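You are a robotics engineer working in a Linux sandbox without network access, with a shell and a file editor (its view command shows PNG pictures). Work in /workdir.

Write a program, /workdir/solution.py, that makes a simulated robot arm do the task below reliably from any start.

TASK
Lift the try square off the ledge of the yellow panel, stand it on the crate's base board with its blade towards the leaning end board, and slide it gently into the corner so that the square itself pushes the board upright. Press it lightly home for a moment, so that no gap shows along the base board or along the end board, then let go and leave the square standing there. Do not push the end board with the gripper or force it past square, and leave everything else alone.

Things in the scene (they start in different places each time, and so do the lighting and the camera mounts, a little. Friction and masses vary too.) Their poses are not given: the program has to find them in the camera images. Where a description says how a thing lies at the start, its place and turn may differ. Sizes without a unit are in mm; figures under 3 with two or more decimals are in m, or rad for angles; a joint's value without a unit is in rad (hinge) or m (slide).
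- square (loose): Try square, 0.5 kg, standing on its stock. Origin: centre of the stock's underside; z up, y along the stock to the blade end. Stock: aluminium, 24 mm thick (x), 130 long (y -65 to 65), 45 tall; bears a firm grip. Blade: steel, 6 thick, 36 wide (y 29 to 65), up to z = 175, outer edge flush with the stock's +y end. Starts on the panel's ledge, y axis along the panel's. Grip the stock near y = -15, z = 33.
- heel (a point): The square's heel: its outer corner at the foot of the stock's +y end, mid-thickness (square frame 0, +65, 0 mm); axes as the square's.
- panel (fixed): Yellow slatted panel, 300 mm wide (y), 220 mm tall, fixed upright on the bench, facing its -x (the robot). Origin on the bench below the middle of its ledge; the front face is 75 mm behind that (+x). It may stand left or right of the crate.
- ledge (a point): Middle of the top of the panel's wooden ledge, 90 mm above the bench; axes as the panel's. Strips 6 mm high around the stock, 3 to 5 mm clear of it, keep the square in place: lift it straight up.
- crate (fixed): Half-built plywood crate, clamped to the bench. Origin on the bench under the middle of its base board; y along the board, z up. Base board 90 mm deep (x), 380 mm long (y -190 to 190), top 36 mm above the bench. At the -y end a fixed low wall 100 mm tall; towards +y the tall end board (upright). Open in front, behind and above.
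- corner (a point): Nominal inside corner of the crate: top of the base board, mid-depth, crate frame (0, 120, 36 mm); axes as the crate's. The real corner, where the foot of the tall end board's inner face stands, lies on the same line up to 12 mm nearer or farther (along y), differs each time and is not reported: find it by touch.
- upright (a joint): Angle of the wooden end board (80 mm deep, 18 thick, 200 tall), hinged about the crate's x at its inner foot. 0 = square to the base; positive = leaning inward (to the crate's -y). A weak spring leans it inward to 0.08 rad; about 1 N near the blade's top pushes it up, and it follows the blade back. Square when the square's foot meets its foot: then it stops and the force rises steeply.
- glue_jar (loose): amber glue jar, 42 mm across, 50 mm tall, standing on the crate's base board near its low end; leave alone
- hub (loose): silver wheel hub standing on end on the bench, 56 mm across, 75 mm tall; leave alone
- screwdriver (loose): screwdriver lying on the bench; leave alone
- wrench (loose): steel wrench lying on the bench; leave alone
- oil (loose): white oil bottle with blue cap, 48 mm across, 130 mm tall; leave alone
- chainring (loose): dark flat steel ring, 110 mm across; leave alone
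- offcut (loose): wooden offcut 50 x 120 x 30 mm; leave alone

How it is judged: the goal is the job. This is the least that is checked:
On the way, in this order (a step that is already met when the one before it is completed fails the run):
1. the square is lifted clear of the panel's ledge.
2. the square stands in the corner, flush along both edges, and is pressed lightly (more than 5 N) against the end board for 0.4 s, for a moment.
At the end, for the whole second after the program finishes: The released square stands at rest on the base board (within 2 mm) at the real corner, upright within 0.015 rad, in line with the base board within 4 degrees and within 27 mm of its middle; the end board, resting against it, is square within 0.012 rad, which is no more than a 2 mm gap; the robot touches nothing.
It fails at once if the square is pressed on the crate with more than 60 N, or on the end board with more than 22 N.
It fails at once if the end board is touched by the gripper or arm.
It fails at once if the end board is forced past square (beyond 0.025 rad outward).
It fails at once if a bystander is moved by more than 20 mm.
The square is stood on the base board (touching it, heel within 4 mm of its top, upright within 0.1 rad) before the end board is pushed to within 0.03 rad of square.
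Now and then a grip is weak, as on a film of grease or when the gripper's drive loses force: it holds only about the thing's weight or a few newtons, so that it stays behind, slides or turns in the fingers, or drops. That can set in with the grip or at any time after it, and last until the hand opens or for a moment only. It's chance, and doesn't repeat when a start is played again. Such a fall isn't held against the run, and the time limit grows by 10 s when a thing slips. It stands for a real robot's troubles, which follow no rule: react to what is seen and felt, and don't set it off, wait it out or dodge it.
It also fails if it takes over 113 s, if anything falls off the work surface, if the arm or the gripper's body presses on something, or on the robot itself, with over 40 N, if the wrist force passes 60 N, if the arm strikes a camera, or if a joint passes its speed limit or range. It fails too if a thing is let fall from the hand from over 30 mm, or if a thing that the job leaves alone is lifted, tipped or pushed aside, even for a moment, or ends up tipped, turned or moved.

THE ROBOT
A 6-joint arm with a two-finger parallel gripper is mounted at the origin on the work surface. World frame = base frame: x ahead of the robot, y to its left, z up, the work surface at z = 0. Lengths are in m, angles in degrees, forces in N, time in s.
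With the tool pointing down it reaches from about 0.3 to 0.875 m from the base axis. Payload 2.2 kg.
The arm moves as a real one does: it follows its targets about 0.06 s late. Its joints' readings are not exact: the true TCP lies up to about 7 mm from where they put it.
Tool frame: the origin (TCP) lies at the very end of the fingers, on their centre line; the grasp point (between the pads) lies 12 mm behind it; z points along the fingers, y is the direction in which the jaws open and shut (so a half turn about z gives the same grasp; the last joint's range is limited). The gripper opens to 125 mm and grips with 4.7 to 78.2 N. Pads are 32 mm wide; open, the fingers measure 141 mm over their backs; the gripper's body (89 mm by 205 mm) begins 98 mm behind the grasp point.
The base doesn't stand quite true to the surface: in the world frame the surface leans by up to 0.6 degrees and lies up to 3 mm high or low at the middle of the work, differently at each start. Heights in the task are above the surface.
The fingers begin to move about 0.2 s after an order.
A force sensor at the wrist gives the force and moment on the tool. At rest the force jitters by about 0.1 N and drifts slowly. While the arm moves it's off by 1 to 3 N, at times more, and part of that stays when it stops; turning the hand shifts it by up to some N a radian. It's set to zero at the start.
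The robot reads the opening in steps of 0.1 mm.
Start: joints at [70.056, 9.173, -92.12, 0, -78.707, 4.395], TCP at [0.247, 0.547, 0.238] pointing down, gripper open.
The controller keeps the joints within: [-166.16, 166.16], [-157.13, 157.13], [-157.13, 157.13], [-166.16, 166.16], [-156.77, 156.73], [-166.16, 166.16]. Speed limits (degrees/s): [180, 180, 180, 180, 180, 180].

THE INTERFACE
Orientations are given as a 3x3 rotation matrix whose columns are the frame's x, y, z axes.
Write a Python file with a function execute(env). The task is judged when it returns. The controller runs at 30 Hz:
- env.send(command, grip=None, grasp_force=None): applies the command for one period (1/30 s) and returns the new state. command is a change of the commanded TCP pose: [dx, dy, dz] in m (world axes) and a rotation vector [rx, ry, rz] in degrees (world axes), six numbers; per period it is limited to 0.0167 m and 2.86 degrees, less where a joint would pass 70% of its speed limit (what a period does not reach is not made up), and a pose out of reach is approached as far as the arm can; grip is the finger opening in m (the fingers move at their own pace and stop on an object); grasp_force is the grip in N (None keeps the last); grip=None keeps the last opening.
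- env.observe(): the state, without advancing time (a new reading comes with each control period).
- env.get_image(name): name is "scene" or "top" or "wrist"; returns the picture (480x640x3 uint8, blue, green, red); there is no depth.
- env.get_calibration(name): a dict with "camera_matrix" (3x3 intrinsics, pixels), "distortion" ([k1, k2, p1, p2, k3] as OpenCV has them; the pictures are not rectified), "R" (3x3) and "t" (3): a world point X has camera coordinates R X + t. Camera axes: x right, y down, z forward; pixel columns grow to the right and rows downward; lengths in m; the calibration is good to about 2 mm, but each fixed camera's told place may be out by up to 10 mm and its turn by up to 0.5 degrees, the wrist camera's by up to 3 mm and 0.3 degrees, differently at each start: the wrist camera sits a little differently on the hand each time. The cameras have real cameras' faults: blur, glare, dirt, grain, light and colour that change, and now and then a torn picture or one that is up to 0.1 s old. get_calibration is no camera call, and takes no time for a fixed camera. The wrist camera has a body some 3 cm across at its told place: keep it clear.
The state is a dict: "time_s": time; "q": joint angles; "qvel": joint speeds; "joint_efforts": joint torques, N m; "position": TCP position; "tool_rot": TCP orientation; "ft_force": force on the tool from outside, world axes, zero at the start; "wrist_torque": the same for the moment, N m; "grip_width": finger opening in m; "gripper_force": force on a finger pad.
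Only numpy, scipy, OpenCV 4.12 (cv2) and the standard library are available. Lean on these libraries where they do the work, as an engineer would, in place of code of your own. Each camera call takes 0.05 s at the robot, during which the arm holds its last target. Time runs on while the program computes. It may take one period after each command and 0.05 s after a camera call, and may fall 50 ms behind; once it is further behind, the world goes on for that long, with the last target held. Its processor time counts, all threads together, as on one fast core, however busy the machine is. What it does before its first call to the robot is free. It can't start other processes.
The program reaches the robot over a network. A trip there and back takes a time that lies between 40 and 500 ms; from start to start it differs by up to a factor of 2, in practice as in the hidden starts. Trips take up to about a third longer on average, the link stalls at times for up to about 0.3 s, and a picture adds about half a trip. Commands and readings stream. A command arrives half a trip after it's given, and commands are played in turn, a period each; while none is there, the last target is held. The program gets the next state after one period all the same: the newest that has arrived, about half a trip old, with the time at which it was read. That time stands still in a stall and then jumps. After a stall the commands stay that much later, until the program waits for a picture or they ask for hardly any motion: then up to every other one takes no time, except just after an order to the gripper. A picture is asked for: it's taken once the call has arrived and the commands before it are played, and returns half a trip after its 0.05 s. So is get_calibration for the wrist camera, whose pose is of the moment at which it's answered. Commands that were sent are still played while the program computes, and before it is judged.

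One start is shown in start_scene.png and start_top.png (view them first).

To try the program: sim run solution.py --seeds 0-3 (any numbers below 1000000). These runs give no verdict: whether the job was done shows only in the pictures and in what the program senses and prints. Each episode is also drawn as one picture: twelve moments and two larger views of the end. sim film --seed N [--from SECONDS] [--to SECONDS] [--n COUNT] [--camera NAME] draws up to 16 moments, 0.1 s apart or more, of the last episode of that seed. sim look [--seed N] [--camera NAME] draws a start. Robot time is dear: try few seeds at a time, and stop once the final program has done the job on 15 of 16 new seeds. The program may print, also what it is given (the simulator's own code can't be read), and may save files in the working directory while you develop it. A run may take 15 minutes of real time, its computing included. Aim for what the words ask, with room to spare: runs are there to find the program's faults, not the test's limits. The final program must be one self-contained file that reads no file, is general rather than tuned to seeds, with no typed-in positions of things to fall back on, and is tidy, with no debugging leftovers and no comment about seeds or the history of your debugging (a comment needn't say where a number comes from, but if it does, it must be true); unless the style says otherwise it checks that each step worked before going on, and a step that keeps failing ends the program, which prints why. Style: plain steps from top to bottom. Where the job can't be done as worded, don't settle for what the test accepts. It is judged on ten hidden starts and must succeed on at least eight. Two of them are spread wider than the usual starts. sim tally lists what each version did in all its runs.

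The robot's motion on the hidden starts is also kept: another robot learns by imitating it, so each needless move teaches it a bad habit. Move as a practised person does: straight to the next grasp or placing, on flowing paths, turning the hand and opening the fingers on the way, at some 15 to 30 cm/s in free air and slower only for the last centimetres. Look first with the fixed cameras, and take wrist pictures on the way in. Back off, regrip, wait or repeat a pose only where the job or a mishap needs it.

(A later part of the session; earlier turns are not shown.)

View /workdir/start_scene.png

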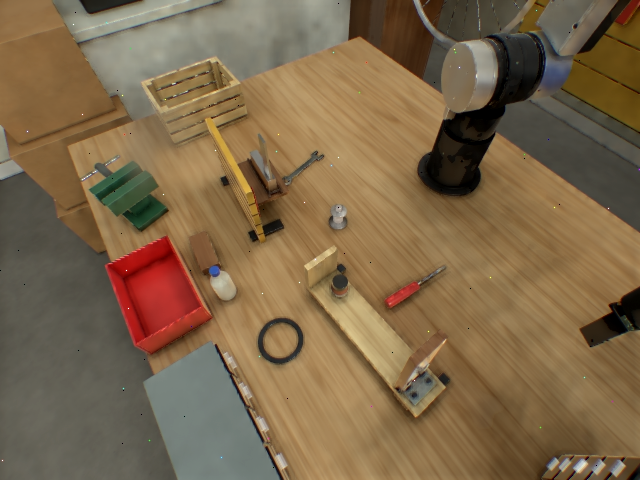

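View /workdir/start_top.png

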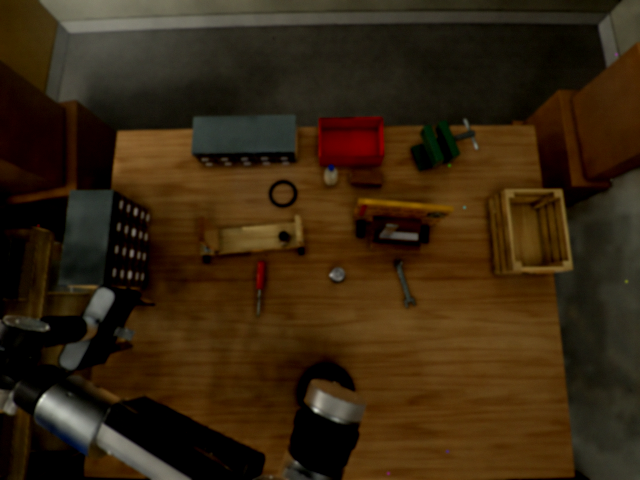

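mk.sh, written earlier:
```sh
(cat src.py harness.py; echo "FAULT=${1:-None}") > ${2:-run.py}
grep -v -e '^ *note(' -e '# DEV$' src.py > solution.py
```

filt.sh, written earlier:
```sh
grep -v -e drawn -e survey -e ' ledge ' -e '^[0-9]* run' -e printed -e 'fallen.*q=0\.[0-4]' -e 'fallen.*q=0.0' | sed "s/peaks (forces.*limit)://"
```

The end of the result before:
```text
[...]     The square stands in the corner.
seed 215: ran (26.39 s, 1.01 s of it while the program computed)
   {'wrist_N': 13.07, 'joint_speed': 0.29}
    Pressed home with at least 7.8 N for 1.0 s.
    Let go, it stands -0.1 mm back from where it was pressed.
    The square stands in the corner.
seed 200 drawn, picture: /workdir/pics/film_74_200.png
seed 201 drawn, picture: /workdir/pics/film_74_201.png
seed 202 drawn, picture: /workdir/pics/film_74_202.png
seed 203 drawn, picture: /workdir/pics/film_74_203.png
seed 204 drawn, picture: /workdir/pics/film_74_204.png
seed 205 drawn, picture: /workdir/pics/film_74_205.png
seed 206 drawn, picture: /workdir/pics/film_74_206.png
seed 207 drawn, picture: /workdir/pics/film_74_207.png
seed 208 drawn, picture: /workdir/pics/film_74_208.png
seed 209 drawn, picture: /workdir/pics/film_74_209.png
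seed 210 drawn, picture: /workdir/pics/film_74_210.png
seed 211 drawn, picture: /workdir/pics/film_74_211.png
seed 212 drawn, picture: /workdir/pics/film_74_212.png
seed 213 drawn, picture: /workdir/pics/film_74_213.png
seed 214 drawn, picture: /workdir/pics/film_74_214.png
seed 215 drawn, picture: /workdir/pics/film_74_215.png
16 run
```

```bash
cd /workdir; cat mk.sh filt.sh; sed -n '/^def press_home/,$p' src.py
```

```bash
cd /workdir; sh mk.sh; sim run run.py --seeds 200-201 | sh filt.sh
```

```text
(cat src.py harness.py; echo "FAULT=${1:-None}") > ${2:-run.py}
grep -v -e '^ *note(' -e '# DEV$' src.py > solution.py
grep -v -e drawn -e survey -e ' ledge ' -e '^[0-9]* run' -e printed -e 'fallen.*q=0\.[0-4]' -e 'fallen.*q=0.0' | sed "s/peaks (forces.*limit)://"
def press_home(arm, bench, hold):
    """Push the end board upright with the square and hold it there; returns the square's pose."""
    corner = bench.corner
    home = (bench.stand(0) * hold.inverse()).p  # DEV
    seat(arm, hold, min((bench.stand(0) * hold.inverse()).p[2] - 0.009, arm.hand.p[2] - 0.006))
    if abs(hold.pitch) > ASKEW:
        raise Mishap("the square stands in the crate, but is held too much askew to press", arm.hand * hold)
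    for beyond in (0.007, 0.014, 0.021):        # feel further only while the square has not slid in the fingers
        note('slide')
        resisted = slide(arm, bench, hold, beyond)
        note('hold', left=(home - arm.target.p) @ corner.R[:, 1], got=(home - arm.hand.p) @ corner.R[:, 1], resisted=resisted)
        first = len(arm.states)
        arm.wait(0.5 * resisted)
        now = arm.see(lambda view: see_hold(view, arm.hand, hold), free=False, tries=2) or hold
        forces = (np.array([state["ft_force"] for state in arm.states[first:]]) - arm.zero_force) @ corner.R
        on_board = (-forces[:, 1] - FRICTION * np.clip(forces[:, 2], 0, 10)).min()
        square = arm.hand * now
        note('pressed', sq=corner.inverse() * square.shifted(y=HEEL), on_board=on_board, F=forces[-1])
        if resisted and on_board > 5.5 and forces[-1, 2] > 1 and abs((corner.inverse() * square).pitch) < 0.02:
            seconds = arm.states[-1]["time_s"] - arm.states[first]["time_s"]
            print(f"Pressed home with at least {on_board:.1f} N for {seconds:.1f} s.")
            return square
        if resisted or now is hold or np.linalg.norm(now.p - hold.p) > 0.003:
            break
    raise Mishap("the square was not pressed home", bench.stand(0.01))


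def let_go(arm):
    """Take the strain off the arm and open the fingers."""
    note('release')
    arm.wait(DT, grip=OPEN)
    if np.linalg.norm(arm.hand.p - arm.target.p) < 0.008:
        arm.move([(Pose(arm.hand.p + 0.0005 * arm.hand.R[:, 1], arm.target.R), 0.02)], 0.15)
    if not arm.wait(2.0, until=lambda: arm.recent("grip_width", 1) > 0.032):
        raise Failed("the fingers do not open")


def find_square(arm, bench, expected, height):
    """Rise to a height over the bench and find the square, where it is expected or else round about."""
    below = bench.under(expected.p if expected else (arm.last_held() + arm.hand.p) / 2)
    note('rise')
    legs = [(arm.target.shifted(0, -0.004, 0.04), 0.15)] if arm.target.p[2] < below.p[2] + height - 0.05 else []
    if expected:
        arm.move([*legs, (below.moved(0, (expected.yaw - below.yaw) * EZ).shifted(0, -0.03, height), 0.22)], 0.4)
        square = arm.see(lambda view: see_square(view, expected), tries=2)
        if square:
            return square
        legs = []
    for x, y in ((0, 0), (-0.05, -0.11), (-0.05, 0.11)):
        look = below.shifted(x, y - 0.08, 0.29)
        arm.move([*legs, (arm.target.at_height(look.p[2]), 0.2), (look, 0.2)])
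        square, legs = see_fallen(arm.look(), bench, below.shifted(y=y)), []
        if square:
            return square
    raise Failed("the square is not to be seen, or lies flat where it cannot be gripped")


def do_job(env):
    """Grip, carry, set down, press home, let go and check; after a mishap, find the square and go on."""
    arm = Arm(env)
    bench = Bench(env)
    square = approach(arm, bench)
    for _ in range(6):
        try:
            hold = choose_hold(bench, square)
            if bench.in_crate(square):
                grip(arm, square, hold, LIGHT)
                arm.zero_force -= WEIGHT * EZ       # count its weight as load on the base board
            else:
                grip(arm, square, hold, FIRM)
                if hold.pitch < -STEEPEST:
                    arm.zero_force -= WEIGHT * EZ
                    park(arm, bench, hold)
                carry(arm, bench, square, hold)
                hold = set_down(arm, bench, hold)
            pressed = press_home(arm, bench, hold)
        except Mishap as mishap:
            print(f"At {arm.states[-1]['time_s']:.1f} s {mishap}.")
            let_go(arm)
            square = find_square(arm, bench, mishap.expected, 0.29)
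            continue
        let_go(arm)
        square = find_square(arm, bench, pressed, 0.16)
        note('end', d=pressed.inverse() * square)
        back = -pressed.inverse().apply(square.p)[1]
        print(f"Let go, it stands {back / MM:.1f} mm back from where it was pressed.")
        if bench.in_crate(square) and back < 0.0015:
            return
    raise Failed("the square keeps slipping")


def execute(env):
    try:
        do_job(env)
        print("The square stands in the corner.")
    except Failed as why:
        print(f"Stopped: {why}.")
```

```text
seed 200: ran (55.85 s, 1.82 s of it while the program computed)
   {'wrist_N': 13.55, 'joint_speed': 0.28}
    id 8f39_0
    12.1 inhand hold=[ -0.9  20.7 -24. ][ 0.01  0.07 -0.04] q=0.8932
    12.1 corner d=[ -8.1 -10.5   0.7][-0.04  0.01  0.01] q=0.7825
    21.6 hold left=-0.0071 got=-0.006 resisted=0.0
    22.0 inhand hold=[ -1.3  19.3 -24.8][ 0.75  0.07 -0.04] q=0.202
    22.3 inhand hold=[  0.5   8.3 -25.1][ 4.16 -0.07  0.03] q=0.2515
    22.7 inhand hold=[ -1.4  25.8 -25. ][ 0.29  0.05 -0.  ] q=0.2013
    22.9 inhand hold=[ -0.6   3.3 -26. ][2.98 0.02 0.02] q=0.1949
    22.9 pressed sq=[ 0.7  7.7 -1.9][ 0.13 -0.04 -0.02] on_board=-0.7489 F=[-0.02 -1.73  6.73]
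    At 22.7 s the square was not pressed home.
    25.7 square d=[-0.6 -4.4 -4. ][-0.11  0.13  0.56] q=0.9232
    33.7 hold left=-0.007 got=-0.0006 resisted=0.0
    34.2 inhand hold=[ -0.8  20.3 -22. ][ 0.09  0.14 -0.12] q=0.995
    34.2 pressed sq=[-1.2 -0.2 -1.6][-0.32  0.27  0.43] on_board=6.5158 F=[  1.02 -10.02  11.64]
    At 34.1 s the square was not pressed home.
    36.9 square d=[-1.9 11.  -4.2][-0.07  0.09  0.77] q=1.0
    42.4 hold left=-0.007 got=-0.0012 resisted=0.0
    42.9 inhand hold=[ -0.7  19.8 -22. ][ 0.02  0.14 -0.18] q=0.9473
    42.9 pressed sq=[-2.7 -0.2 -1.7][-0.31  0.24  0.64] on_board=7.1362 F=[  0.7  -10.64  13.32]
    At 42.9 s the square was not pressed home.
    45.5 square d=[-3.6 10.7 -4.4][-0.05  0.13  0.89] q=0.9478
    51.4 hold left=-0.0069 got=-0.001 resisted=1.0
    52.3 inhand hold=[ -0.8  19.9 -22. ][-0.06  0.13 -0.2 ] q=0.9422
    52.3 pressed sq=[-4.8 -0.2 -1.6][-0.33  0.29  0.73] on_board=7.5235 F=[  1.13 -11.22  12.54]
    Pressed home with at least 7.5 N for 0.9 s.
    54.4 square d=[-0.9  0.3 -2.2][ 0.06 -0.07  0.2 ] q=0.9561
    54.4 end d=[-0.9  0.3 -2.2][ 0.06 -0.07  0.2 ]
    Let go, it stands -0.3 mm back from where it was pressed.
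    The square stands in the corner.
seed 201: ran (25.44 s, 0.88 s of it while the program computed)
   {'wrist_N': 12.0, 'joint_speed': 0.29}
    id 1b66_0
    12.2 inhand hold=[ -0.5  21.  -24. ][ 0.13 -0.06  0.02] q=0.7874
    12.2 corner d=[-7.6  0.8  0.5][-0.06  0.03 -0.18] q=1.0
    20.7 hold left=-0.003 got=0.0011 resisted=1.0
    21.8 inhand hold=[ -0.4  20.4 -23.3][-0.14 -0.   -0.08] q=0.9202
    21.8 pressed sq=[ 0.9 -1.8  0.5][-0.23  0.04 -0.05] on_board=7.6416 F=[ -0.59 -11.12   8.94]
    Pressed home with at least 7.6 N for 1.1 s.
    24.0 square d=[-0.2  0.3 -3.4][-0.   -0.05 -0.31] q=0.9224
    24.0 end d=[-0.2  0.3 -3.4][-0.   -0.05 -0.31]
    Let go, it stands -0.3 mm back from where it was pressed.
    The square stands in the corner.
```

```bash
cd /workdir; cat src.py
```

```bash
cd /workdir; cat show.py harness.py; python3 show.py 8f39_0; ls pics | head -30
```

```text
"""Take the try square off its ledge and press it into the corner of the crate.

Things are found by matching the edges of box models to the pictures; the base board and the
corner are found by touch. do_job(), at the end, lists the steps. Lengths are in m, angles in rad.
"""
import cv2
import numpy as np
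from scipy import ndimage
from scipy.spatial.transform import Rotation

MM = 1e-3
DT = 1 / 30
EX, EY, EZ = np.eye(3)
TRIES = 3


class Failed(Exception):
    """The job cannot be finished."""


class Mishap(Exception):
    """A step did not work; the square has to be let go, found and gripped again."""

    def __init__(self, why, expected=None):
        super().__init__(why)
        self.expected = expected        # where the square should be now, if that is known


# ------------------------------------------------------------------ geometry

def turn(rotvec):
    return Rotation.from_rotvec(rotvec).as_matrix()


def grid(*axes):
    return np.stack(np.meshgrid(*axes, indexing="ij"), -1).reshape(-1, len(axes))


def span(reach, step):
    return step * np.arange(-round(reach / step), round(reach / step) + 1)


class Pose:
    """Place and turn of a frame."""

    def __init__(self, p, R=np.eye(3)):
        self.p, self.R = np.array(p, float), np.array(R, float)

    def __mul__(self, other):
        return Pose(self.p + self.R @ other.p, self.R @ other.R)

    def inverse(self):
        return Pose(-self.R.T @ self.p, self.R.T)

    def apply(self, points):
        return points @ self.R.T + self.p

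    def shifted(self, x=0.0, y=0.0, z=0.0):
        """Moved along its own axes."""
        return self * Pose((x, y, z))

    def moved(self, shift, rotvec=(0, 0, 0)):
        """Moved along, and turned about, the world's axes."""
        return Pose(self.p + shift, turn(rotvec) @ self.R)

    def at_height(self, z):
        return Pose((*self.p[:2], z), self.R)

    @property
    def yaw(self):
        return np.arctan2(self.R[1, 0], self.R[0, 0])

    @property
    def pitch(self):
        """Turn about its own x; negative where a square's blade tips forward."""
        return np.arctan2(self.R[2, 1], self.R[2, 2])


def yawed(pose, angles):
    return [pose.moved(0, angle * EZ) for angle in angles]


def box(x, y, z, lean=0.0):
    """A box from its extents in mm, leaning about its lower -y edge: centre, half size, axes."""
    lo, hi = np.sort([x, y, z]).T * MM
    R = turn(lean * EX)
    return lo + R @ (hi - lo) / 2, (hi - lo) / 2, R


def points_in(boxes, step):
    """Points that fill the boxes, corners included."""
    return np.vstack([centre + grid(*(np.linspace(-h, h, int(2 * h / step) + 2) for h in half)) @ R.T
                      for centre, half, R in boxes])


class Model:
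    """A thing made of boxes, whose edges are cut into short pieces."""

    def __init__(self, boxes, piece=0.02, hidden_by=(), shortest=0.014):
        self.solids = [np.array(a) for a in zip(*boxes, *hidden_by)]
        rows = []
        for centre, half, R in boxes:
            for i, j, k in ((0, 1, 2), (1, 2, 0), (2, 0, 1)):
                if 2 * half[i] < shortest:
                    continue
                n = max(1, round(2 * half[i] / piece))
                for a, b, s in grid((-1, 1), (-1, 1), (2 * np.arange(n) + 1) / n - 1):
                    mid = centre + R[:, [i, j, k]] @ (half[[i, j, k]] * (s, a, b))
                    rows.append((mid, R[:, i] * half[i] / n, a * R[:, j], b * R[:, k]))
        self.mid, self.half, self.face_a, self.face_b = np.array(rows).transpose(1, 0, 2)

    def seen_from(self, eye):
        """Middles and half lengths of the pieces that show from a point in the model's frame."""
        ray = eye - self.mid
        front = np.maximum((ray * self.face_a).sum(1), (ray * self.face_b).sum(1)) > 0
        mid, half, ray = self.mid[front], self.half[front], ray[front]
        centre, size, R = self.solids
        start, along = (mid[None] - centre[:, None]) @ R, ray[None] @ R + 1e-9
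        size = size[:, None] - 0.2 * MM
        t0, t1 = (-size - start) / along, (size - start) / along
        enter, leave = np.minimum(t0, t1).max(2), np.maximum(t0, t1).min(2)
        clear = ~((enter < leave) & (leave > 0)).any(0)
        return mid[clear], half[clear]


# ------------------------------------------------------------------ the things and the hand

def square_boxes(lift=0):
    return [box((-12, 12), (-65, 65), (lift, lift + 45)),           # stock
            box((-3, 3), (29, 65), (lift + 45, lift + 175))]        # blade


def finger_boxes(opening):
    gap = opening / MM / 2
    return [box((side * gap, side * (gap + thick)), (-16, 16), z)
            for side in (-1, 1) for thick, z in ((10, (0, 60)), (16, (60, 110)))]


SQUARE_BOXES = square_boxes()
PANEL_BOXES = [
    box((75, 91), (-150, 150), (0, 220)),                           # slatted board
    box((-38, 75), (-85, 85), (78, 90)),                            # ledge
    box((10, 116), (105, 135), (0, 12)),                            # feet
    box((10, 116), (-135, -105), (0, 12)),
]
BASE_BOXES = [
    box((-45, 45), (-190, 190), (18, 36)),                          # base board
    box((-45, 45), (-190, -178), (36, 136)),                        # low wall
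    box((-72, -45), (168, 188), (0, 15)),                           # clamps
    box((-72, -45), (-188, -168), (0, 15)),
]
END_BOXES = [
    box((-40, 40), (120, 138), (36, 236), lean=0.08),               # end board
    box((-35, 35), (145, 177), (36, 39)),                           # hinge plate
]
JAR_BOX = box((-21, 21), (-160, -118), (36, 86))

SQUARE = Model(SQUARE_BOXES, 0.010, shortest=0.005)
ROUGH_SQUARE = Model(SQUARE_BOXES, 0.022)
PANEL = Model(PANEL_BOXES, hidden_by=square_boxes(90))
LOADED_PANEL = Model(PANEL_BOXES + square_boxes(90), 0.035)
BASE = Model(BASE_BOXES, hidden_by=END_BOXES + [JAR_BOX])
END = Model(END_BOXES, 0.012, hidden_by=BASE_BOXES)
CRATE = Model(BASE_BOXES + END_BOXES, 0.035, hidden_by=[JAR_BOX])

LEDGE_TOP = 0.090
CORNER = Pose((0, 0.120, 0.036))                # in the crate's frame
HEEL = 0.065                                    # along the square's y
ON_EDGE = Pose((0, 0, HEEL), turn(-np.pi / 2 * EX))     # the square resting on its blade's outer edge
WEIGHT = 4.9

# The hand's frame sits at the TCP with the axes of a square held upright: x across the jaws,
# y towards the wrist camera, z up the fingers. A "hold" is the square's pose in that frame.
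TOOL_TO_HAND = np.array([[0.0, 1, 0], [1, 0, 0], [0, 0, -1]])
HOLD = Pose((0, 0.021, -0.025))                 # keeps the gripper's body off the blade and the panel
PAD = np.array([0, 0, 0.010])                   # what the square turns about when it slips
STEEPEST = 0.85                                 # the most that the hand is tilted
ASKEW = 0.25                                    # and the most for pressing, as it stiffens the arm
WRIST = 0.393                                   # from the TCP to the wrist's centre
OPEN = 0.055
FIRM, LIGHT = 75.0, 22.0                        # grips: for carrying, and for letting the square settle
PRESS = 8.5                                     # N on the end board
FRICTION = 0.35                                 # allowed for on the base board
WRIST_GIVE = np.radians(0.033)                  # per N of push
HAND_POINTS = points_in(finger_boxes(OPEN) + [
    box((-103, 103), (-44, 44), (110, 230)),                        # body
    box((0, 37), (50, 87), (185, 222)),                             # camera
    box((-55, 55), (-55, 55), (230, 440)),                          # wrist
], 0.014)


def pitched(hold, angle):
    """A hold after the square has turned between the pads."""
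    return Pose(PAD, turn(angle * EX)) * hold.moved(-PAD)


# ------------------------------------------------------------------ matching models to pictures

class View:
    """A rectified picture with its camera, as log brightness and two colour ratios."""

    def __init__(self, image, cal):
        self.K, self.camera = cal["camera_matrix"], Pose(cal["t"], cal["R"])
        self.eye = self.camera.inverse().p
        rectified = cv2.undistort(cv2.medianBlur(image, 3), self.K, cal["distortion"])
        self.image = rectified  # DEV
        b, g, r = cv2.split(np.log(rectified + np.float32(0.2 * image.mean() + 2)))
        self.colour = cv2.merge([(b + g + r) / 3, 2 * (r - g), 1.5 * (g - b)])
        inside = cv2.undistort(np.ones(image.shape[:2], np.uint8), self.K, cal["distortion"])
        self.usable = cv2.erode(inside, np.ones((11, 11), np.uint8), borderValue=0) > 0

    def project(self, points):
        c = self.camera.apply(points) @ self.K.T
        return c[..., :2] / np.maximum(c[..., 2:], 1e-3)

    def pieces(self, model, pose):
        mid, half = model.seen_from(pose.inverse().apply(self.eye))
        return pose.apply(mid), half @ pose.R.T

    def ignore(self, boxes, pose):
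        """Leave out the part of the picture that these boxes cover."""
        mask = np.zeros(self.usable.shape, np.uint8)
        for one in boxes:
            corners = self.project(pose.apply(points_in([one], 1.0)))
            cv2.fillConvexPoly(mask, cv2.convexHull(np.clip(corners, -5000, 5000).astype(np.int32)), 1)
        self.usable &= cv2.dilate(mask, np.ones((13, 13), np.uint8)) == 0

    def edge_maps(self, slack):
        """For eight directions, how much the pixels within slack stand out as an edge."""
        smooth = cv2.GaussianBlur(self.colour, (0, 0), 0.8)
        gx, gy = (cv2.Sobel(smooth, cv2.CV_32F, *d, scale=1 / 8) for d in ((1, 0), (0, 1)))
        xx, xy, yy = (cv2.GaussianBlur(cv2.transform(a, np.ones((1, 3))), (0, 0), 1.0)
                      for a in (gx * gx, gx * gy, gy * gy))
        scale = 1 / (xx + yy + max(6 * float(np.median((xx + yy)[::4, ::4])), 0.02 ** 2))
        cos, sin = (yy - xx) * scale, -2 * xy * scale
        maps = []
        for doubled in np.arange(8, dtype=np.float32) * np.pi / 4:
            edge = np.maximum(cos * np.cos(doubled) + sin * np.sin(doubled), 0) ** 2
            edge = cv2.dilate(edge, np.ones((slack, slack), np.uint8))
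            maps.append((edge - cv2.blur(edge, (31, 31))) * self.usable)
        return np.array(maps)


def score(view, maps, model, pose, shifts):
    """How well the model's edges meet the picture's at a pose, for each of a set of shifts."""
    mid, half = view.pieces(model, pose)
    d = view.project(mid + half) - view.project(mid - half)
    weight = np.minimum(np.linalg.norm(d, axis=1), 40).astype(np.float32)
    direction = np.rint(np.arctan2(d[:, 1], d[:, 0]) * 8 / np.pi).astype(np.int32) % 8
    u, v, w = (np.float32(view.K @ view.camera.apply(mid).T)[:, None, :]
               + np.float32(view.K @ view.camera.R @ shifts.T)[:, :, None])
    _, rows, cols = maps.shape
    u = np.clip(u / w + 0.5, 0, cols - 1).astype(np.int32)
    v = np.clip(v / w + 0.5, 0, rows - 1).astype(np.int32)
    return maps.take((direction * rows + v) * cols + u) @ weight / weight.sum()


def search(view, maps, model, poses, shifts):
    """The best of all these poses with all these shifts."""
    scores = np.array([score(view, maps, model, pose, shifts) for pose in poses])
    i, j = np.unravel_index(scores.argmax(), scores.shape)
    return poses[i].moved(shifts[j])


def search_bench(views, model):
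    """Best pose of an upright model on the reachable bench, and its lead over the best elsewhere."""
    step, n = 0.008, 21
    xs, ys = 0.28 + step * np.arange(3 * n), step * (np.arange(6 * n) - 3 * n)
    yaws, tile = span(0.56, 0.07), span(step * (n // 2), step)
    shifts = grid(tile, tile, [0])
    total = 0
    for view, maps in views:
        scores = np.array([
            np.block([[score(view, maps, model, Pose((x, y, 0), turn(yaw * EZ)), shifts).reshape(n, n)
                       for y in ys[n // 2::n]] for x in xs[n // 2::n]]) for yaw in yaws])
        total = total + ndimage.maximum_filter(scores, (1, 3, 3)) + 0.1 * scores   # cameras disagree a little
    k, i, j = np.unravel_index(total.argmax(), total.shape)
    best = total[k, i, j]
    total[:, max(i - 6, 0):i + 7, max(j - 8, 0):j + 9] = 0
    return Pose((xs[i], ys[j], 0), turn(yaws[k] * EZ)), best / max(total.max(), 1e-6)


def nearest_edges(view, centre, half, normal, radius):
    """For pieces of edge in the picture: how far across a real edge lies, and how clear it is (0 to 1)."""
    across, along = span(12, 0.5), np.linspace(-0.8, 0.8, 7)
    taps = centre[:, None, None] + half[:, None, None] * along[:, None, None] + normal[:, None, None] * across[:, None]
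    strips = cv2.remap(view.colour, np.float32(taps).reshape(-1, len(across), 2), None, cv2.INTER_LINEAR)
    profile = strips.reshape(len(centre), len(along), -1, 3).mean(1)
    slope = 2 * np.linalg.norm(ndimage.gaussian_filter1d(profile, 1.4, axis=1, order=1), axis=2)
    strength = slope ** 2 / (slope ** 2 + max(3 * np.median(slope), 0.02) ** 2)
    left, right = np.roll(slope, 1, 1), np.roll(slope, -1, 1)
    merit = ((slope > left) & (slope >= right)) * strength * np.exp(-0.5 * (across / radius) ** 2)
    pick = np.arange(len(centre)), merit.argmax(1)
    bend = np.minimum(left - 2 * slope + right, -1e-9)[pick]
    offset = across[pick[1]] + np.clip(0.25 * (left - right)[pick] / bend, -0.25, 0.25)
    return offset, strength[pick] * (merit[pick] > 0.01)


def fit(view, place, spread):
    """Pull the edges of the (model, pose) parts place(x) onto the picture's, x being 0 +- spread.

    Returns x and, for each part, the share of its visible edges that found a match."""
    spread = np.array(spread, float)
    x = np.zeros(len(spread))
    for radius in (4, 3, 2, 1.5, 1.2, 1.2):
        seen = [model.seen_from(pose.inverse().apply(view.eye)) for model, pose in place(x * spread)]
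        owner = np.concatenate([np.full(len(mid), i) for i, (mid, _) in enumerate(seen)])

        def pixels(x, end=0):
            return view.project(np.vstack([pose.apply(mid + end * half)
                                           for (mid, half), (_, pose) in zip(seen, place(x * spread))]))

        centre, half = pixels(x), (pixels(x, 1) - pixels(x, -1)) / 2
        length = np.linalg.norm(half, axis=1) + 1e-9
        normal = half[:, ::-1] * (1, -1) / length[:, None]
        ok = length > 1.5
        for end in (centre - half, centre + half):
            u, v = np.clip(end, 0, np.array(view.usable.shape[::-1]) - 1).astype(int).T
            ok &= view.usable[v, u]
        if ok.sum() < 6:
            return x * spread, np.zeros(len(seen))
        J = np.stack([((pixels(x + 0.01 * e) - centre) * normal).sum(1)[ok] / 0.01 for e in np.eye(len(x))], 1)
        offset, strength = nearest_edges(view, centre[ok], half[ok], normal[ok], radius)
        step = np.zeros(len(x))
        for _ in range(4):
            w = np.sqrt(strength / (1 + ((J @ step - offset) / (0.5 * radius)) ** 2))
            step = np.linalg.lstsq(np.vstack([J * w[:, None], np.eye(len(x))]), np.r_[offset * w, -x], rcond=None)[0]
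        x = x + step
    hit = (np.abs(J @ step - offset) < 1.3) & (strength > 0.3)
< truncated lines 330-605 >
...ee)
        image = self.env.get_image("wrist")
        self.states.append(self.env.observe())
        if free:
            self.target = self.hand
        camera = (self.hand * self.mount).inverse()
        view = View(image, {**self.lens, "R": camera.R, "t": camera.p})
        view.ignore(finger_boxes(self.states[-1]["grip_width"]) + [box((-100, 100), (-19, 19), (108, 110))], self.hand)
        return view

    def see(self, finder, free=True, tries=TRIES):
        """What finder makes of a wrist picture, or None; a poor picture is taken again."""
        for _ in range(tries):
            found = finder(self.look(free))
            if found:
                return found
        return None


# ------------------------------------------------------------------ the steps

def approach(arm, bench):
    """Go over the ledge, the fingertips above the blade, and find the square."""
    look = bench.panel.shifted(-0.004, -0.035, 0.288)
    early = Pose(0.75 * arm.target.p + 0.25 * look.p, arm.target.R).at_height(look.p[2])
    note('go')
    arm.move([(early, 0.28), (look, 0.28)], 0.6, grip=OPEN)
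    found = arm.see(lambda view: see_ledge(view, bench.panel))
    if not found:
        raise Failed("the wrist camera does not show the square on the ledge")
    bench.correct(found[0])
    return found[1]


def choose_hold(bench, square):
    """The most upright hold for which there is room."""
    if bench.on_ledge(square) or bench.in_crate(square):
        return HOLD
    for angle in np.arange(0, -2.2, -0.2):
        hold = pitched(HOLD, angle)
        if abs(square.pitch - angle) < STEEPEST and bench.room_for(square * hold.inverse()):
            return hold
    raise Failed("there is no room to grip the square where it has fallen")


def grip(arm, square, hold, force):
    """Come down on the stock, clear of the blade, and close the fingers."""
    hand = square * hold.inverse()
    legs = [(hand.shifted(0, -0.003, 0.025), 0.2), (hand, 0.07)]
    if np.linalg.norm(hand.inverse().apply(arm.target.p)[:2]) > 0.03:
        lined_up = hand.shifted(0, -0.006, 0.15)
        legs = [(lined_up.at_height(max(arm.target.p[2], lined_up.p[2])), 0.2), (lined_up, 0.2), *legs]
    arm.tare()
    note('down')
    if arm.move(legs, 0.4, until=lambda: arm.force(4)[2] > 8, grip=OPEN):
        raise Mishap("the hand met something on its way down", square)
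    note('close')
    arm.wait(1.5, until=lambda: arm.recent("grip_width", 1) < OPEN - 0.001, grip=0.0, grasp_force=force)
    arm.tare(3)
    if not (arm.wait(1.0, until=lambda: arm.recent("gripper_force", 4) > 0.8 * force) and arm.holding()):
        raise Mishap("the fingers did not grip the stock firmly", square)


def carry(arm, bench, square, hold):
    """Lift the square straight up and take it over the crate; put it back if the grip is weak."""
    start = arm.target
    from_low_end = bench.on_ledge(square) and bench.panel.inverse().apply(bench.corner.p)[1] > 0
    hover = bench.stand(0.04, 0.195 if from_low_end else 0.235) * hold.inverse()
    legs = [(start.moved(0.025 * EZ), 0.045), (start.moved(0.05 * EZ), 0.15)]
    if bench.on_ledge(square):
        # Keep off the panel, and gain height before the crate's walls.
        x, y, z = bench.panel.inverse().apply(hover.p)
        run, below = (0.2, 0.03) if from_low_end else (-0.11, 0.0)
        legs.append((Pose(bench.panel.apply(np.array([min(0, x * run / y), run, z - below])), start.R), 0.25))
    else:
        legs.append((start.at_height(hover.p[2] + 0.03), 0.25))

    def lifted():
        return arm.hand.p[2] - start.p[2]

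    def weak():
        pull = -arm.force(4)[2]
        unloaded = pull < 2.0 or (pull < 3.5 and arm.tipping() > -0.05)
        return arm.recent("gripper_force") < 0.5 * FIRM or (lifted() > 0.004 and unloaded)

    def trouble():
        return not arm.holding() or (lifted() < 0.02 and weak()) or np.linalg.norm(arm.force(6)) > 20

    note('carry')
    if not arm.move([*legs, (hover, 0.25)], until=trouble):
        return
    note('back', lifted=lifted(), F=arm.force(4), M=arm.tipping(), g=arm.recent("gripper_force"))
    if lifted() < 0.04:
        arm.move([(start.moved(0.01 * EZ), 0.08), (start, 0.02)], 0.3,
                 until=lambda: arm.force()[2] > 6 or not arm.holding(), grasp_force=LIGHT)
        raise Mishap("the square did not come up with the hand", square)
    if arm.holding():
        raise Failed("the square ran into something")
    raise Mishap("the square fell")


def aim(arm, bench, hold):
    """See how the square sits in the hand and, if in good view, the corner below; returns the hold."""
    for _ in range(TRIES):
        view = arm.look()
        if not arm.holding():
            raise Mishap("the square fell")
        seen = see_hold(view, arm.hand, hold)
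        if seen:
            hold = Pose(seen.p, turn(seen.pitch * (abs(seen.pitch) > 0.02) * EX))
            if hold.pitch < -STEEPEST or abs(arm.hand.pitch) > ASKEW or arm.hand.p[2] < bench.corner.p[2] + 0.19:
                return hold
        view.ignore(SQUARE_BOXES, arm.hand * (seen or hold))
        corner = see_corner(view, bench.corner)
        if corner:
            bench.corner, bench.doubt = corner, 0.002
        if seen and corner:
            break
    # Where the pictures do not tell, the moment does: a square that hangs down no longer tips the hand.
    return hold if seen or arm.tipping(1) < -0.06 else pitched(HOLD, -2.0)


def lower(arm, bench, hold):
    """Lower the square onto the base board, just clear of the end board. False if it slips on the way."""
    stand = bench.stand(0.021 + bench.doubt + 0.01 * abs(hold.pitch)) * hold.inverse()
    arm.zero_force = arm.recent("ft_force", 1)
    tipping, squeeze, first = arm.tipping(1), arm.recent("gripper_force", 1), len(arm.states)

    def near():
        return arm.hand.p[2] < stand.p[2] + 0.012

    def felt():
        if len(arm.states) < first + 4:
            return False
        if near():
            return arm.force()[2] > 2.0
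        return (arm.recent("gripper_force", 2) < 0.5 * squeeze or abs(arm.tipping(5) - tipping) > 0.14
                or arm.force(5)[2] > 4.5)

    note('lower')
    stages = (0.04, 0.18), (0.01, 0.08), (0.004, 0.011), (-0.008, 0.004)
    arm.move([(stand.moved(z * EZ), speed) for z, speed in stages if z < 0 or stand.p[2] + z < arm.target.p[2]],
             until=felt)
    return near()


def seat(arm, hold, floor):
    """Ease the grip and bear down: the square turns between the pads until it stands flat.

    The light grip cannot keep it tilted under the load that is waited for."""
    note('seat')
    arm.send(arm.target.at_height(max(arm.target.p[2], arm.hand.p[2] - 0.0015)), grasp_force=LIGHT)
    for _ in range(round(8 / DT)):
        load = arm.force()[2]
        if load > 9 and arm.recent("gripper_force") < 1.5 * LIGHT:
            arm.send(arm.target.at_height(arm.hand.p[2] - 0.0001))
            return
        if not arm.holding() or arm.target.p[2] < floor:
            break
        arm.send(arm.target.moved(-np.clip(0.0004 * (10 - load), 0, 0.004) * DT * EZ))
    raise Mishap("the square does not stand firmly on the base board", arm.hand * hold)


def park(arm, bench, hold):
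    """Rest a square that has swung too far on its edge; always ends in a Mishap, for a fresh grip."""
    rest = bench.free_spot()
    hand = rest * pitched(hold, max(0, -np.pi / 2 - hold.pitch)).inverse()
    high = arm.target.at_height(max(arm.target.p[2], rest.p[2] + 0.225))
    x = max(min(bench.panel.p[0], bench.corner.p[0]) - 0.14, 0.31)
    hanging = hand.moved((0, 0.045, 0.09))          # a hanging blade meets the bench below here
    way = [high, Pose((x, *high.p[1:]), high.R), Pose((x, hanging.p[1], high.p[2]), hand.R),
           hanging.at_height(high.p[2]), hanging]
    note('park', rest=rest)
    if arm.move([(pose, 0.17) for pose in way], 0.7, until=lambda: not arm.holding()):
        raise Mishap("the square fell")
    note('land')
    arm.move([(hand.moved(0.01 * EZ), 0.04), (hand.moved(-0.01 * EZ), 0.01)], 0.3, grasp_force=LIGHT / 2,
             until=lambda: arm.force()[2] > 9 or not arm.holding())
    raise Mishap("the square swung round in the fingers and was put down", rest)


def set_down(arm, bench, hold):
    """Stand the carried square on the base board, tilting the hand if it has turned; returns the hold."""
    for _ in range(2 * TRIES):
        hold = aim(arm, bench, hold)
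        square = bench.corner.inverse() * arm.hand * hold
        if hold.pitch < -STEEPEST:
            arm.tare()
            park(arm, bench, hold)
        elif abs(square.pitch) > 0.03:
            note('level')
            arm.move([(bench.stand(0.04, max(square.p[2], 0.06)) * hold.inverse(), 0.1)])
        elif lower(arm, bench, hold):
            return hold
    raise Failed("the square keeps turning in the fingers")


def slide(arm, bench, hold, beyond):
    """Slide towards the corner under a light load until it resists (True) or is beyond where it should."""
    across, ahead, up = bench.corner.R.T
    home = (bench.stand(0) * hold.inverse()).p
    level, p, speed, lean, fresh = arm.target.R, arm.target.p, 0.0, 0.0, True
    floor = p[2] - 0.004
    for _ in range(round(15 / DT)):
        push, load = -arm.force() @ ahead, arm.force() @ up
        wanted = PRESS + FRICTION * np.clip(load, 0, 10)
        left = (home - p) @ ahead
        if push > wanted - 1 and load > 2:
            return True
        if left < -beyond or not arm.holding():
            break
        # Slow down for the corner, never run up to it off the base board, and stand still while the readings do.
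        close = left - bench.doubt
        speed = fresh * min(speed + 0.002, np.clip((close + 0.001) / 0.4, 0.004, 0.012),
                            (0.0006 if close < 0.002 else 0.002) * (wanted - push),
                            1.0 if close > 0.006 else 0.003 * max(load - 1, 0))
        sink = fresh * np.clip(0.00012 * (np.clip(load, 7, 10) - load), -0.001, 0.001 * (p[2] > floor))
        lean += 0.2 * (WRIST_GIVE * push - lean)
        p = p + (speed * ahead - sink * up) * DT
        fresh = arm.send(Pose(p, turn(lean * across) @ level))
    return False


def press_home(arm, bench, hold):
    """Push the end board upright with the square and hold it there; returns the square's pose."""
    corner = bench.corner
    home = (bench.stand(0) * hold.inverse()).p  # DEV
    seat(arm, hold, min((bench.stand(0) * hold.inverse()).p[2] - 0.009, arm.hand.p[2] - 0.006))
    if abs(hold.pitch) > ASKEW:
        raise Mishap("the square stands in the crate, but is held too much askew to press", arm.hand * hold)
    for beyond in (0.007, 0.014, 0.021):        # feel further only while the square has not slid in the fingers
        note('slide')
        resisted = slide(arm, bench, hold, beyond)
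        note('hold', left=(home - arm.target.p) @ corner.R[:, 1], got=(home - arm.hand.p) @ corner.R[:, 1], resisted=resisted)
        first = len(arm.states)
        arm.wait(0.5 * resisted)
        now = arm.see(lambda view: see_hold(view, arm.hand, hold), free=False, tries=2) or hold
        forces = (np.array([state["ft_force"] for state in arm.states[first:]]) - arm.zero_force) @ corner.R
        on_board = (-forces[:, 1] - FRICTION * np.clip(forces[:, 2], 0, 10)).min()
        square = arm.hand * now
        note('pressed', sq=corner.inverse() * square.shifted(y=HEEL), on_board=on_board, F=forces[-1])
        if resisted and on_board > 5.5 and forces[-1, 2] > 1 and abs((corner.inverse() * square).pitch) < 0.02:
            seconds = arm.states[-1]["time_s"] - arm.states[first]["time_s"]
            print(f"Pressed home with at least {on_board:.1f} N for {seconds:.1f} s.")
            return square
        if resisted or now is hold or np.linalg.norm(now.p - hold.p) > 0.003:
            break
    raise Mishap("the square was not pressed home", bench.stand(0.01))


def let_go(arm):
    """Take the strain off the arm and open the fingers."""
    note('release')
    arm.wait(DT, grip=OPEN)
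    if np.linalg.norm(arm.hand.p - arm.target.p) < 0.008:
        arm.move([(Pose(arm.hand.p + 0.0005 * arm.hand.R[:, 1], arm.target.R), 0.02)], 0.15)
    if not arm.wait(2.0, until=lambda: arm.recent("grip_width", 1) > 0.032):
        raise Failed("the fingers do not open")


def find_square(arm, bench, expected, height):
    """Rise to a height over the bench and find the square, where it is expected or else round about."""
    below = bench.under(expected.p if expected else (arm.last_held() + arm.hand.p) / 2)
    note('rise')
    legs = [(arm.target.shifted(0, -0.004, 0.04), 0.15)] if arm.target.p[2] < below.p[2] + height - 0.05 else []
    if expected:
        arm.move([*legs, (below.moved(0, (expected.yaw - below.yaw) * EZ).shifted(0, -0.03, height), 0.22)], 0.4)
        square = arm.see(lambda view: see_square(view, expected), tries=2)
        if square:
            return square
        legs = []
    for x, y in ((0, 0), (-0.05, -0.11), (-0.05, 0.11)):
        look = below.shifted(x, y - 0.08, 0.29)
        arm.move([*legs, (arm.target.at_height(look.p[2]), 0.2), (look, 0.2)])
        square, legs = see_fallen(arm.look(), bench, below.shifted(y=y)), []
        if square:
            return square
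    raise Failed("the square is not to be seen, or lies flat where it cannot be gripped")


def do_job(env):
    """Grip, carry, set down, press home, let go and check; after a mishap, find the square and go on."""
    arm = Arm(env)
    bench = Bench(env)
    square = approach(arm, bench)
    for _ in range(6):
        try:
            hold = choose_hold(bench, square)
            if bench.in_crate(square):
                grip(arm, square, hold, LIGHT)
                arm.zero_force -= WEIGHT * EZ       # count its weight as load on the base board
            else:
                grip(arm, square, hold, FIRM)
                if hold.pitch < -STEEPEST:
                    arm.zero_force -= WEIGHT * EZ
                    park(arm, bench, hold)
                carry(arm, bench, square, hold)
                hold = set_down(arm, bench, hold)
            pressed = press_home(arm, bench, hold)
        except Mishap as mishap:
            print(f"At {arm.states[-1]['time_s']:.1f} s {mishap}.")
            let_go(arm)
            square = find_square(arm, bench, mishap.expected, 0.29)
            continue
        let_go(arm)
        square = find_square(arm, bench, pressed, 0.16)
        note('end', d=pressed.inverse() * square)
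        back = -pressed.inverse().apply(square.p)[1]
        print(f"Let go, it stands {back / MM:.1f} mm back from where it was pressed.")
        if bench.in_crate(square) and back < 0.0015:
            return
    raise Failed("the square keeps slipping")


def execute(env):
    try:
        do_job(env)
        print("The square stands in the corner.")
    except Failed as why:
        print(f"Stopped: {why}.")
```

```text
import pickle,sys;from plot import *
ims=[]
for name in sys.argv[1:]:
  L=pickle.load(open('d/r_%s.pkl'%name,'rb'))
  for tag,im,segs,us in L['draw']:
    im=np.clip(im*(130/im.mean()),0,255);im[~us]*=.6;im=im.astype(np.uint8)
    for A,B in segs:
        for a,b in zip(A,B):
            if max(abs(a).max(),abs(b).max())<5000: cv2.line(im,tuple(np.int32(a*16)),tuple(np.int32(b*16)),(0,255,0),1,cv2.LINE_AA,4)
    cv2.putText(im,name+' '+tag,(5,470),0,.7,(255,255,255),2);ims.append(im)
ims+=[ims[0]*0]*(-len(ims)%4)
cv2.imwrite('pics/z.png',np.vstack([np.hstack(ims[i:i+4]) for i in range(0,len(ims),4)]))
log=L['log'];off=log[[l[0] for l in log].index('down')];off=off[2]['position']-off[1]
log=[l for l in log if l[0] not in('go','')]
t=[l[2]['time_s'] for l in log];g=lambda k:np.array([l[2][k] for l in log]);H=np.array([[0,1,0],[1,0,0],[0,0,-1.]])
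R=g('tool_rot')@H;loc=lambda v:np.einsum('nij,ni->nj',R,v)
marks=[(t[i],log[i][0]) for i in range(1,len(log)) if log[i][0]!=log[i-1][0]]
plot([('F',loc(g('ft_force'))),('T',loc(g('wrist_torque'))),('err mm',np.clip(loc(np.array([l[1] for l in log])+off-g('position'))*1000,-4,4)),('tilt',np.degrees(R[:,2,:2])),('w,gf,z/4',np.c_[g('grip_width')*1000,g('gripper_force'),g('position')[:,2]*250])],t,'pics/p.png',marks)


import pickle, os, hashlib, traceback
_L=dict(log=[],pics=[],notes=[],draw=[],tag='')
def note(tag,view=None,parts=(),**k):
    _L['tag']=tag;t=_L['env'].observe()['time_s']
    def f(v):
        if isinstance(v,Pose): return '%s%s'%((v.p*1000).round(1),Rotation.from_matrix(v.R).as_rotvec(degrees=True).round(2))
        return str(np.round(np.array(v,float),4 if np.ndim(v)==0 else 2))
    if k: print('%.1f'%t,tag,' '.join('%s=%s'%(a,f(b)) for a,b in k.items()))
    if view is not None: _L['draw'].append((tag,view.image,[(view.project(m-h*.6),view.project(m+h*.6)) for mo,p in parts for m,h in [view.pieces(mo,p)]],view.usable))
    _L['notes'].append((tag,t,{a:(b.__dict__ if isinstance(b,Pose) else b) for a,b in k.items()}))
class _Env:
    def __init__(s,e): s.e=e;s.c=np.zeros(3);s.n={};s.gf=None;s.weak=False
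    def send(s,c,**k):
        s.n[_L['tag']]=s.n.get(_L['tag'],0)+1
        if k.get('grasp_force'): s.gf=k['grasp_force']
        if FAULT:
            tag,n,dur,drop=FAULT
            if _L['tag']==tag and s.n[tag]==n: s.weak=1;print('INJECT',FAULT)
            if s.weak:
                s.weak+=1;k['grasp_force']=4.7
                if (k.get('grip') or 0)>.03: s.weak=0;k['grasp_force']=s.gf
                elif s.weak>dur+8 and drop: k['grip']=0.0
                elif s.weak>dur and drop: k['grip']=0.028
                elif s.weak>dur: s.weak=0;k['grasp_force']=s.gf
        r=s.e.send(c,**k);s.c=s.c+c[:3];_L['log'].append((_L['tag'],s.c,r));return r
    def observe(s): return s.e.observe()
    def get_image(s,n):
        im=s.e.get_image(n);_L['pics'].append((_L['tag'],n,im,s.e.observe()));return im
    def get_calibration(s,n):
        c=s.e.get_calibration(n);_L.setdefault('cal',{})[n]=c;_L.setdefault('cals',{})[n]=s.e.observe();return c
_execute=execute
def execute(env):
    global FAULT
    if isinstance(FAULT,list): FAULT=FAULT[int(hashlib.md5(env.get_calibration('scene')['t'].tobytes()).hexdigest(),16)%len(FAULT)]
    np.set_printoptions(suppress=True,linewidth=200)
    _L['env']=env
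    name=hashlib.md5(env.get_calibration('scene')['t'].tobytes()).hexdigest()[:4]
    name+='_%d'%len([f for f in os.listdir('d') if f.startswith('r_'+name)]);print('id',name)
    try: _execute(_Env(env))
    except Exception: print(traceback.format_exc())
    del _L['env'];pickle.dump(_L,open('d/r_%s.pkl'%name,'wb'))
film_13_3.png
film_14_3.png
film_18_0.png
film_18_1.png
film_18_2.png
film_18_3.png
film_30_10.png
film_30_11.png
film_30_12.png
film_30_13.png
film_30_14.png
film_30_15.png
film_30_4.png
film_30_5.png
film_30_6.png
film_30_7.png
film_30_8.png
film_30_9.png
film_31_15.png
film_32_16.png
film_34_17.png
film_34_18.png
film_35_20.png
film_36_21.png
film_37_22.png
film_38_23.png
film_39_24.png
film_40_25.png
film_42_14.png
film_42_15.png
```

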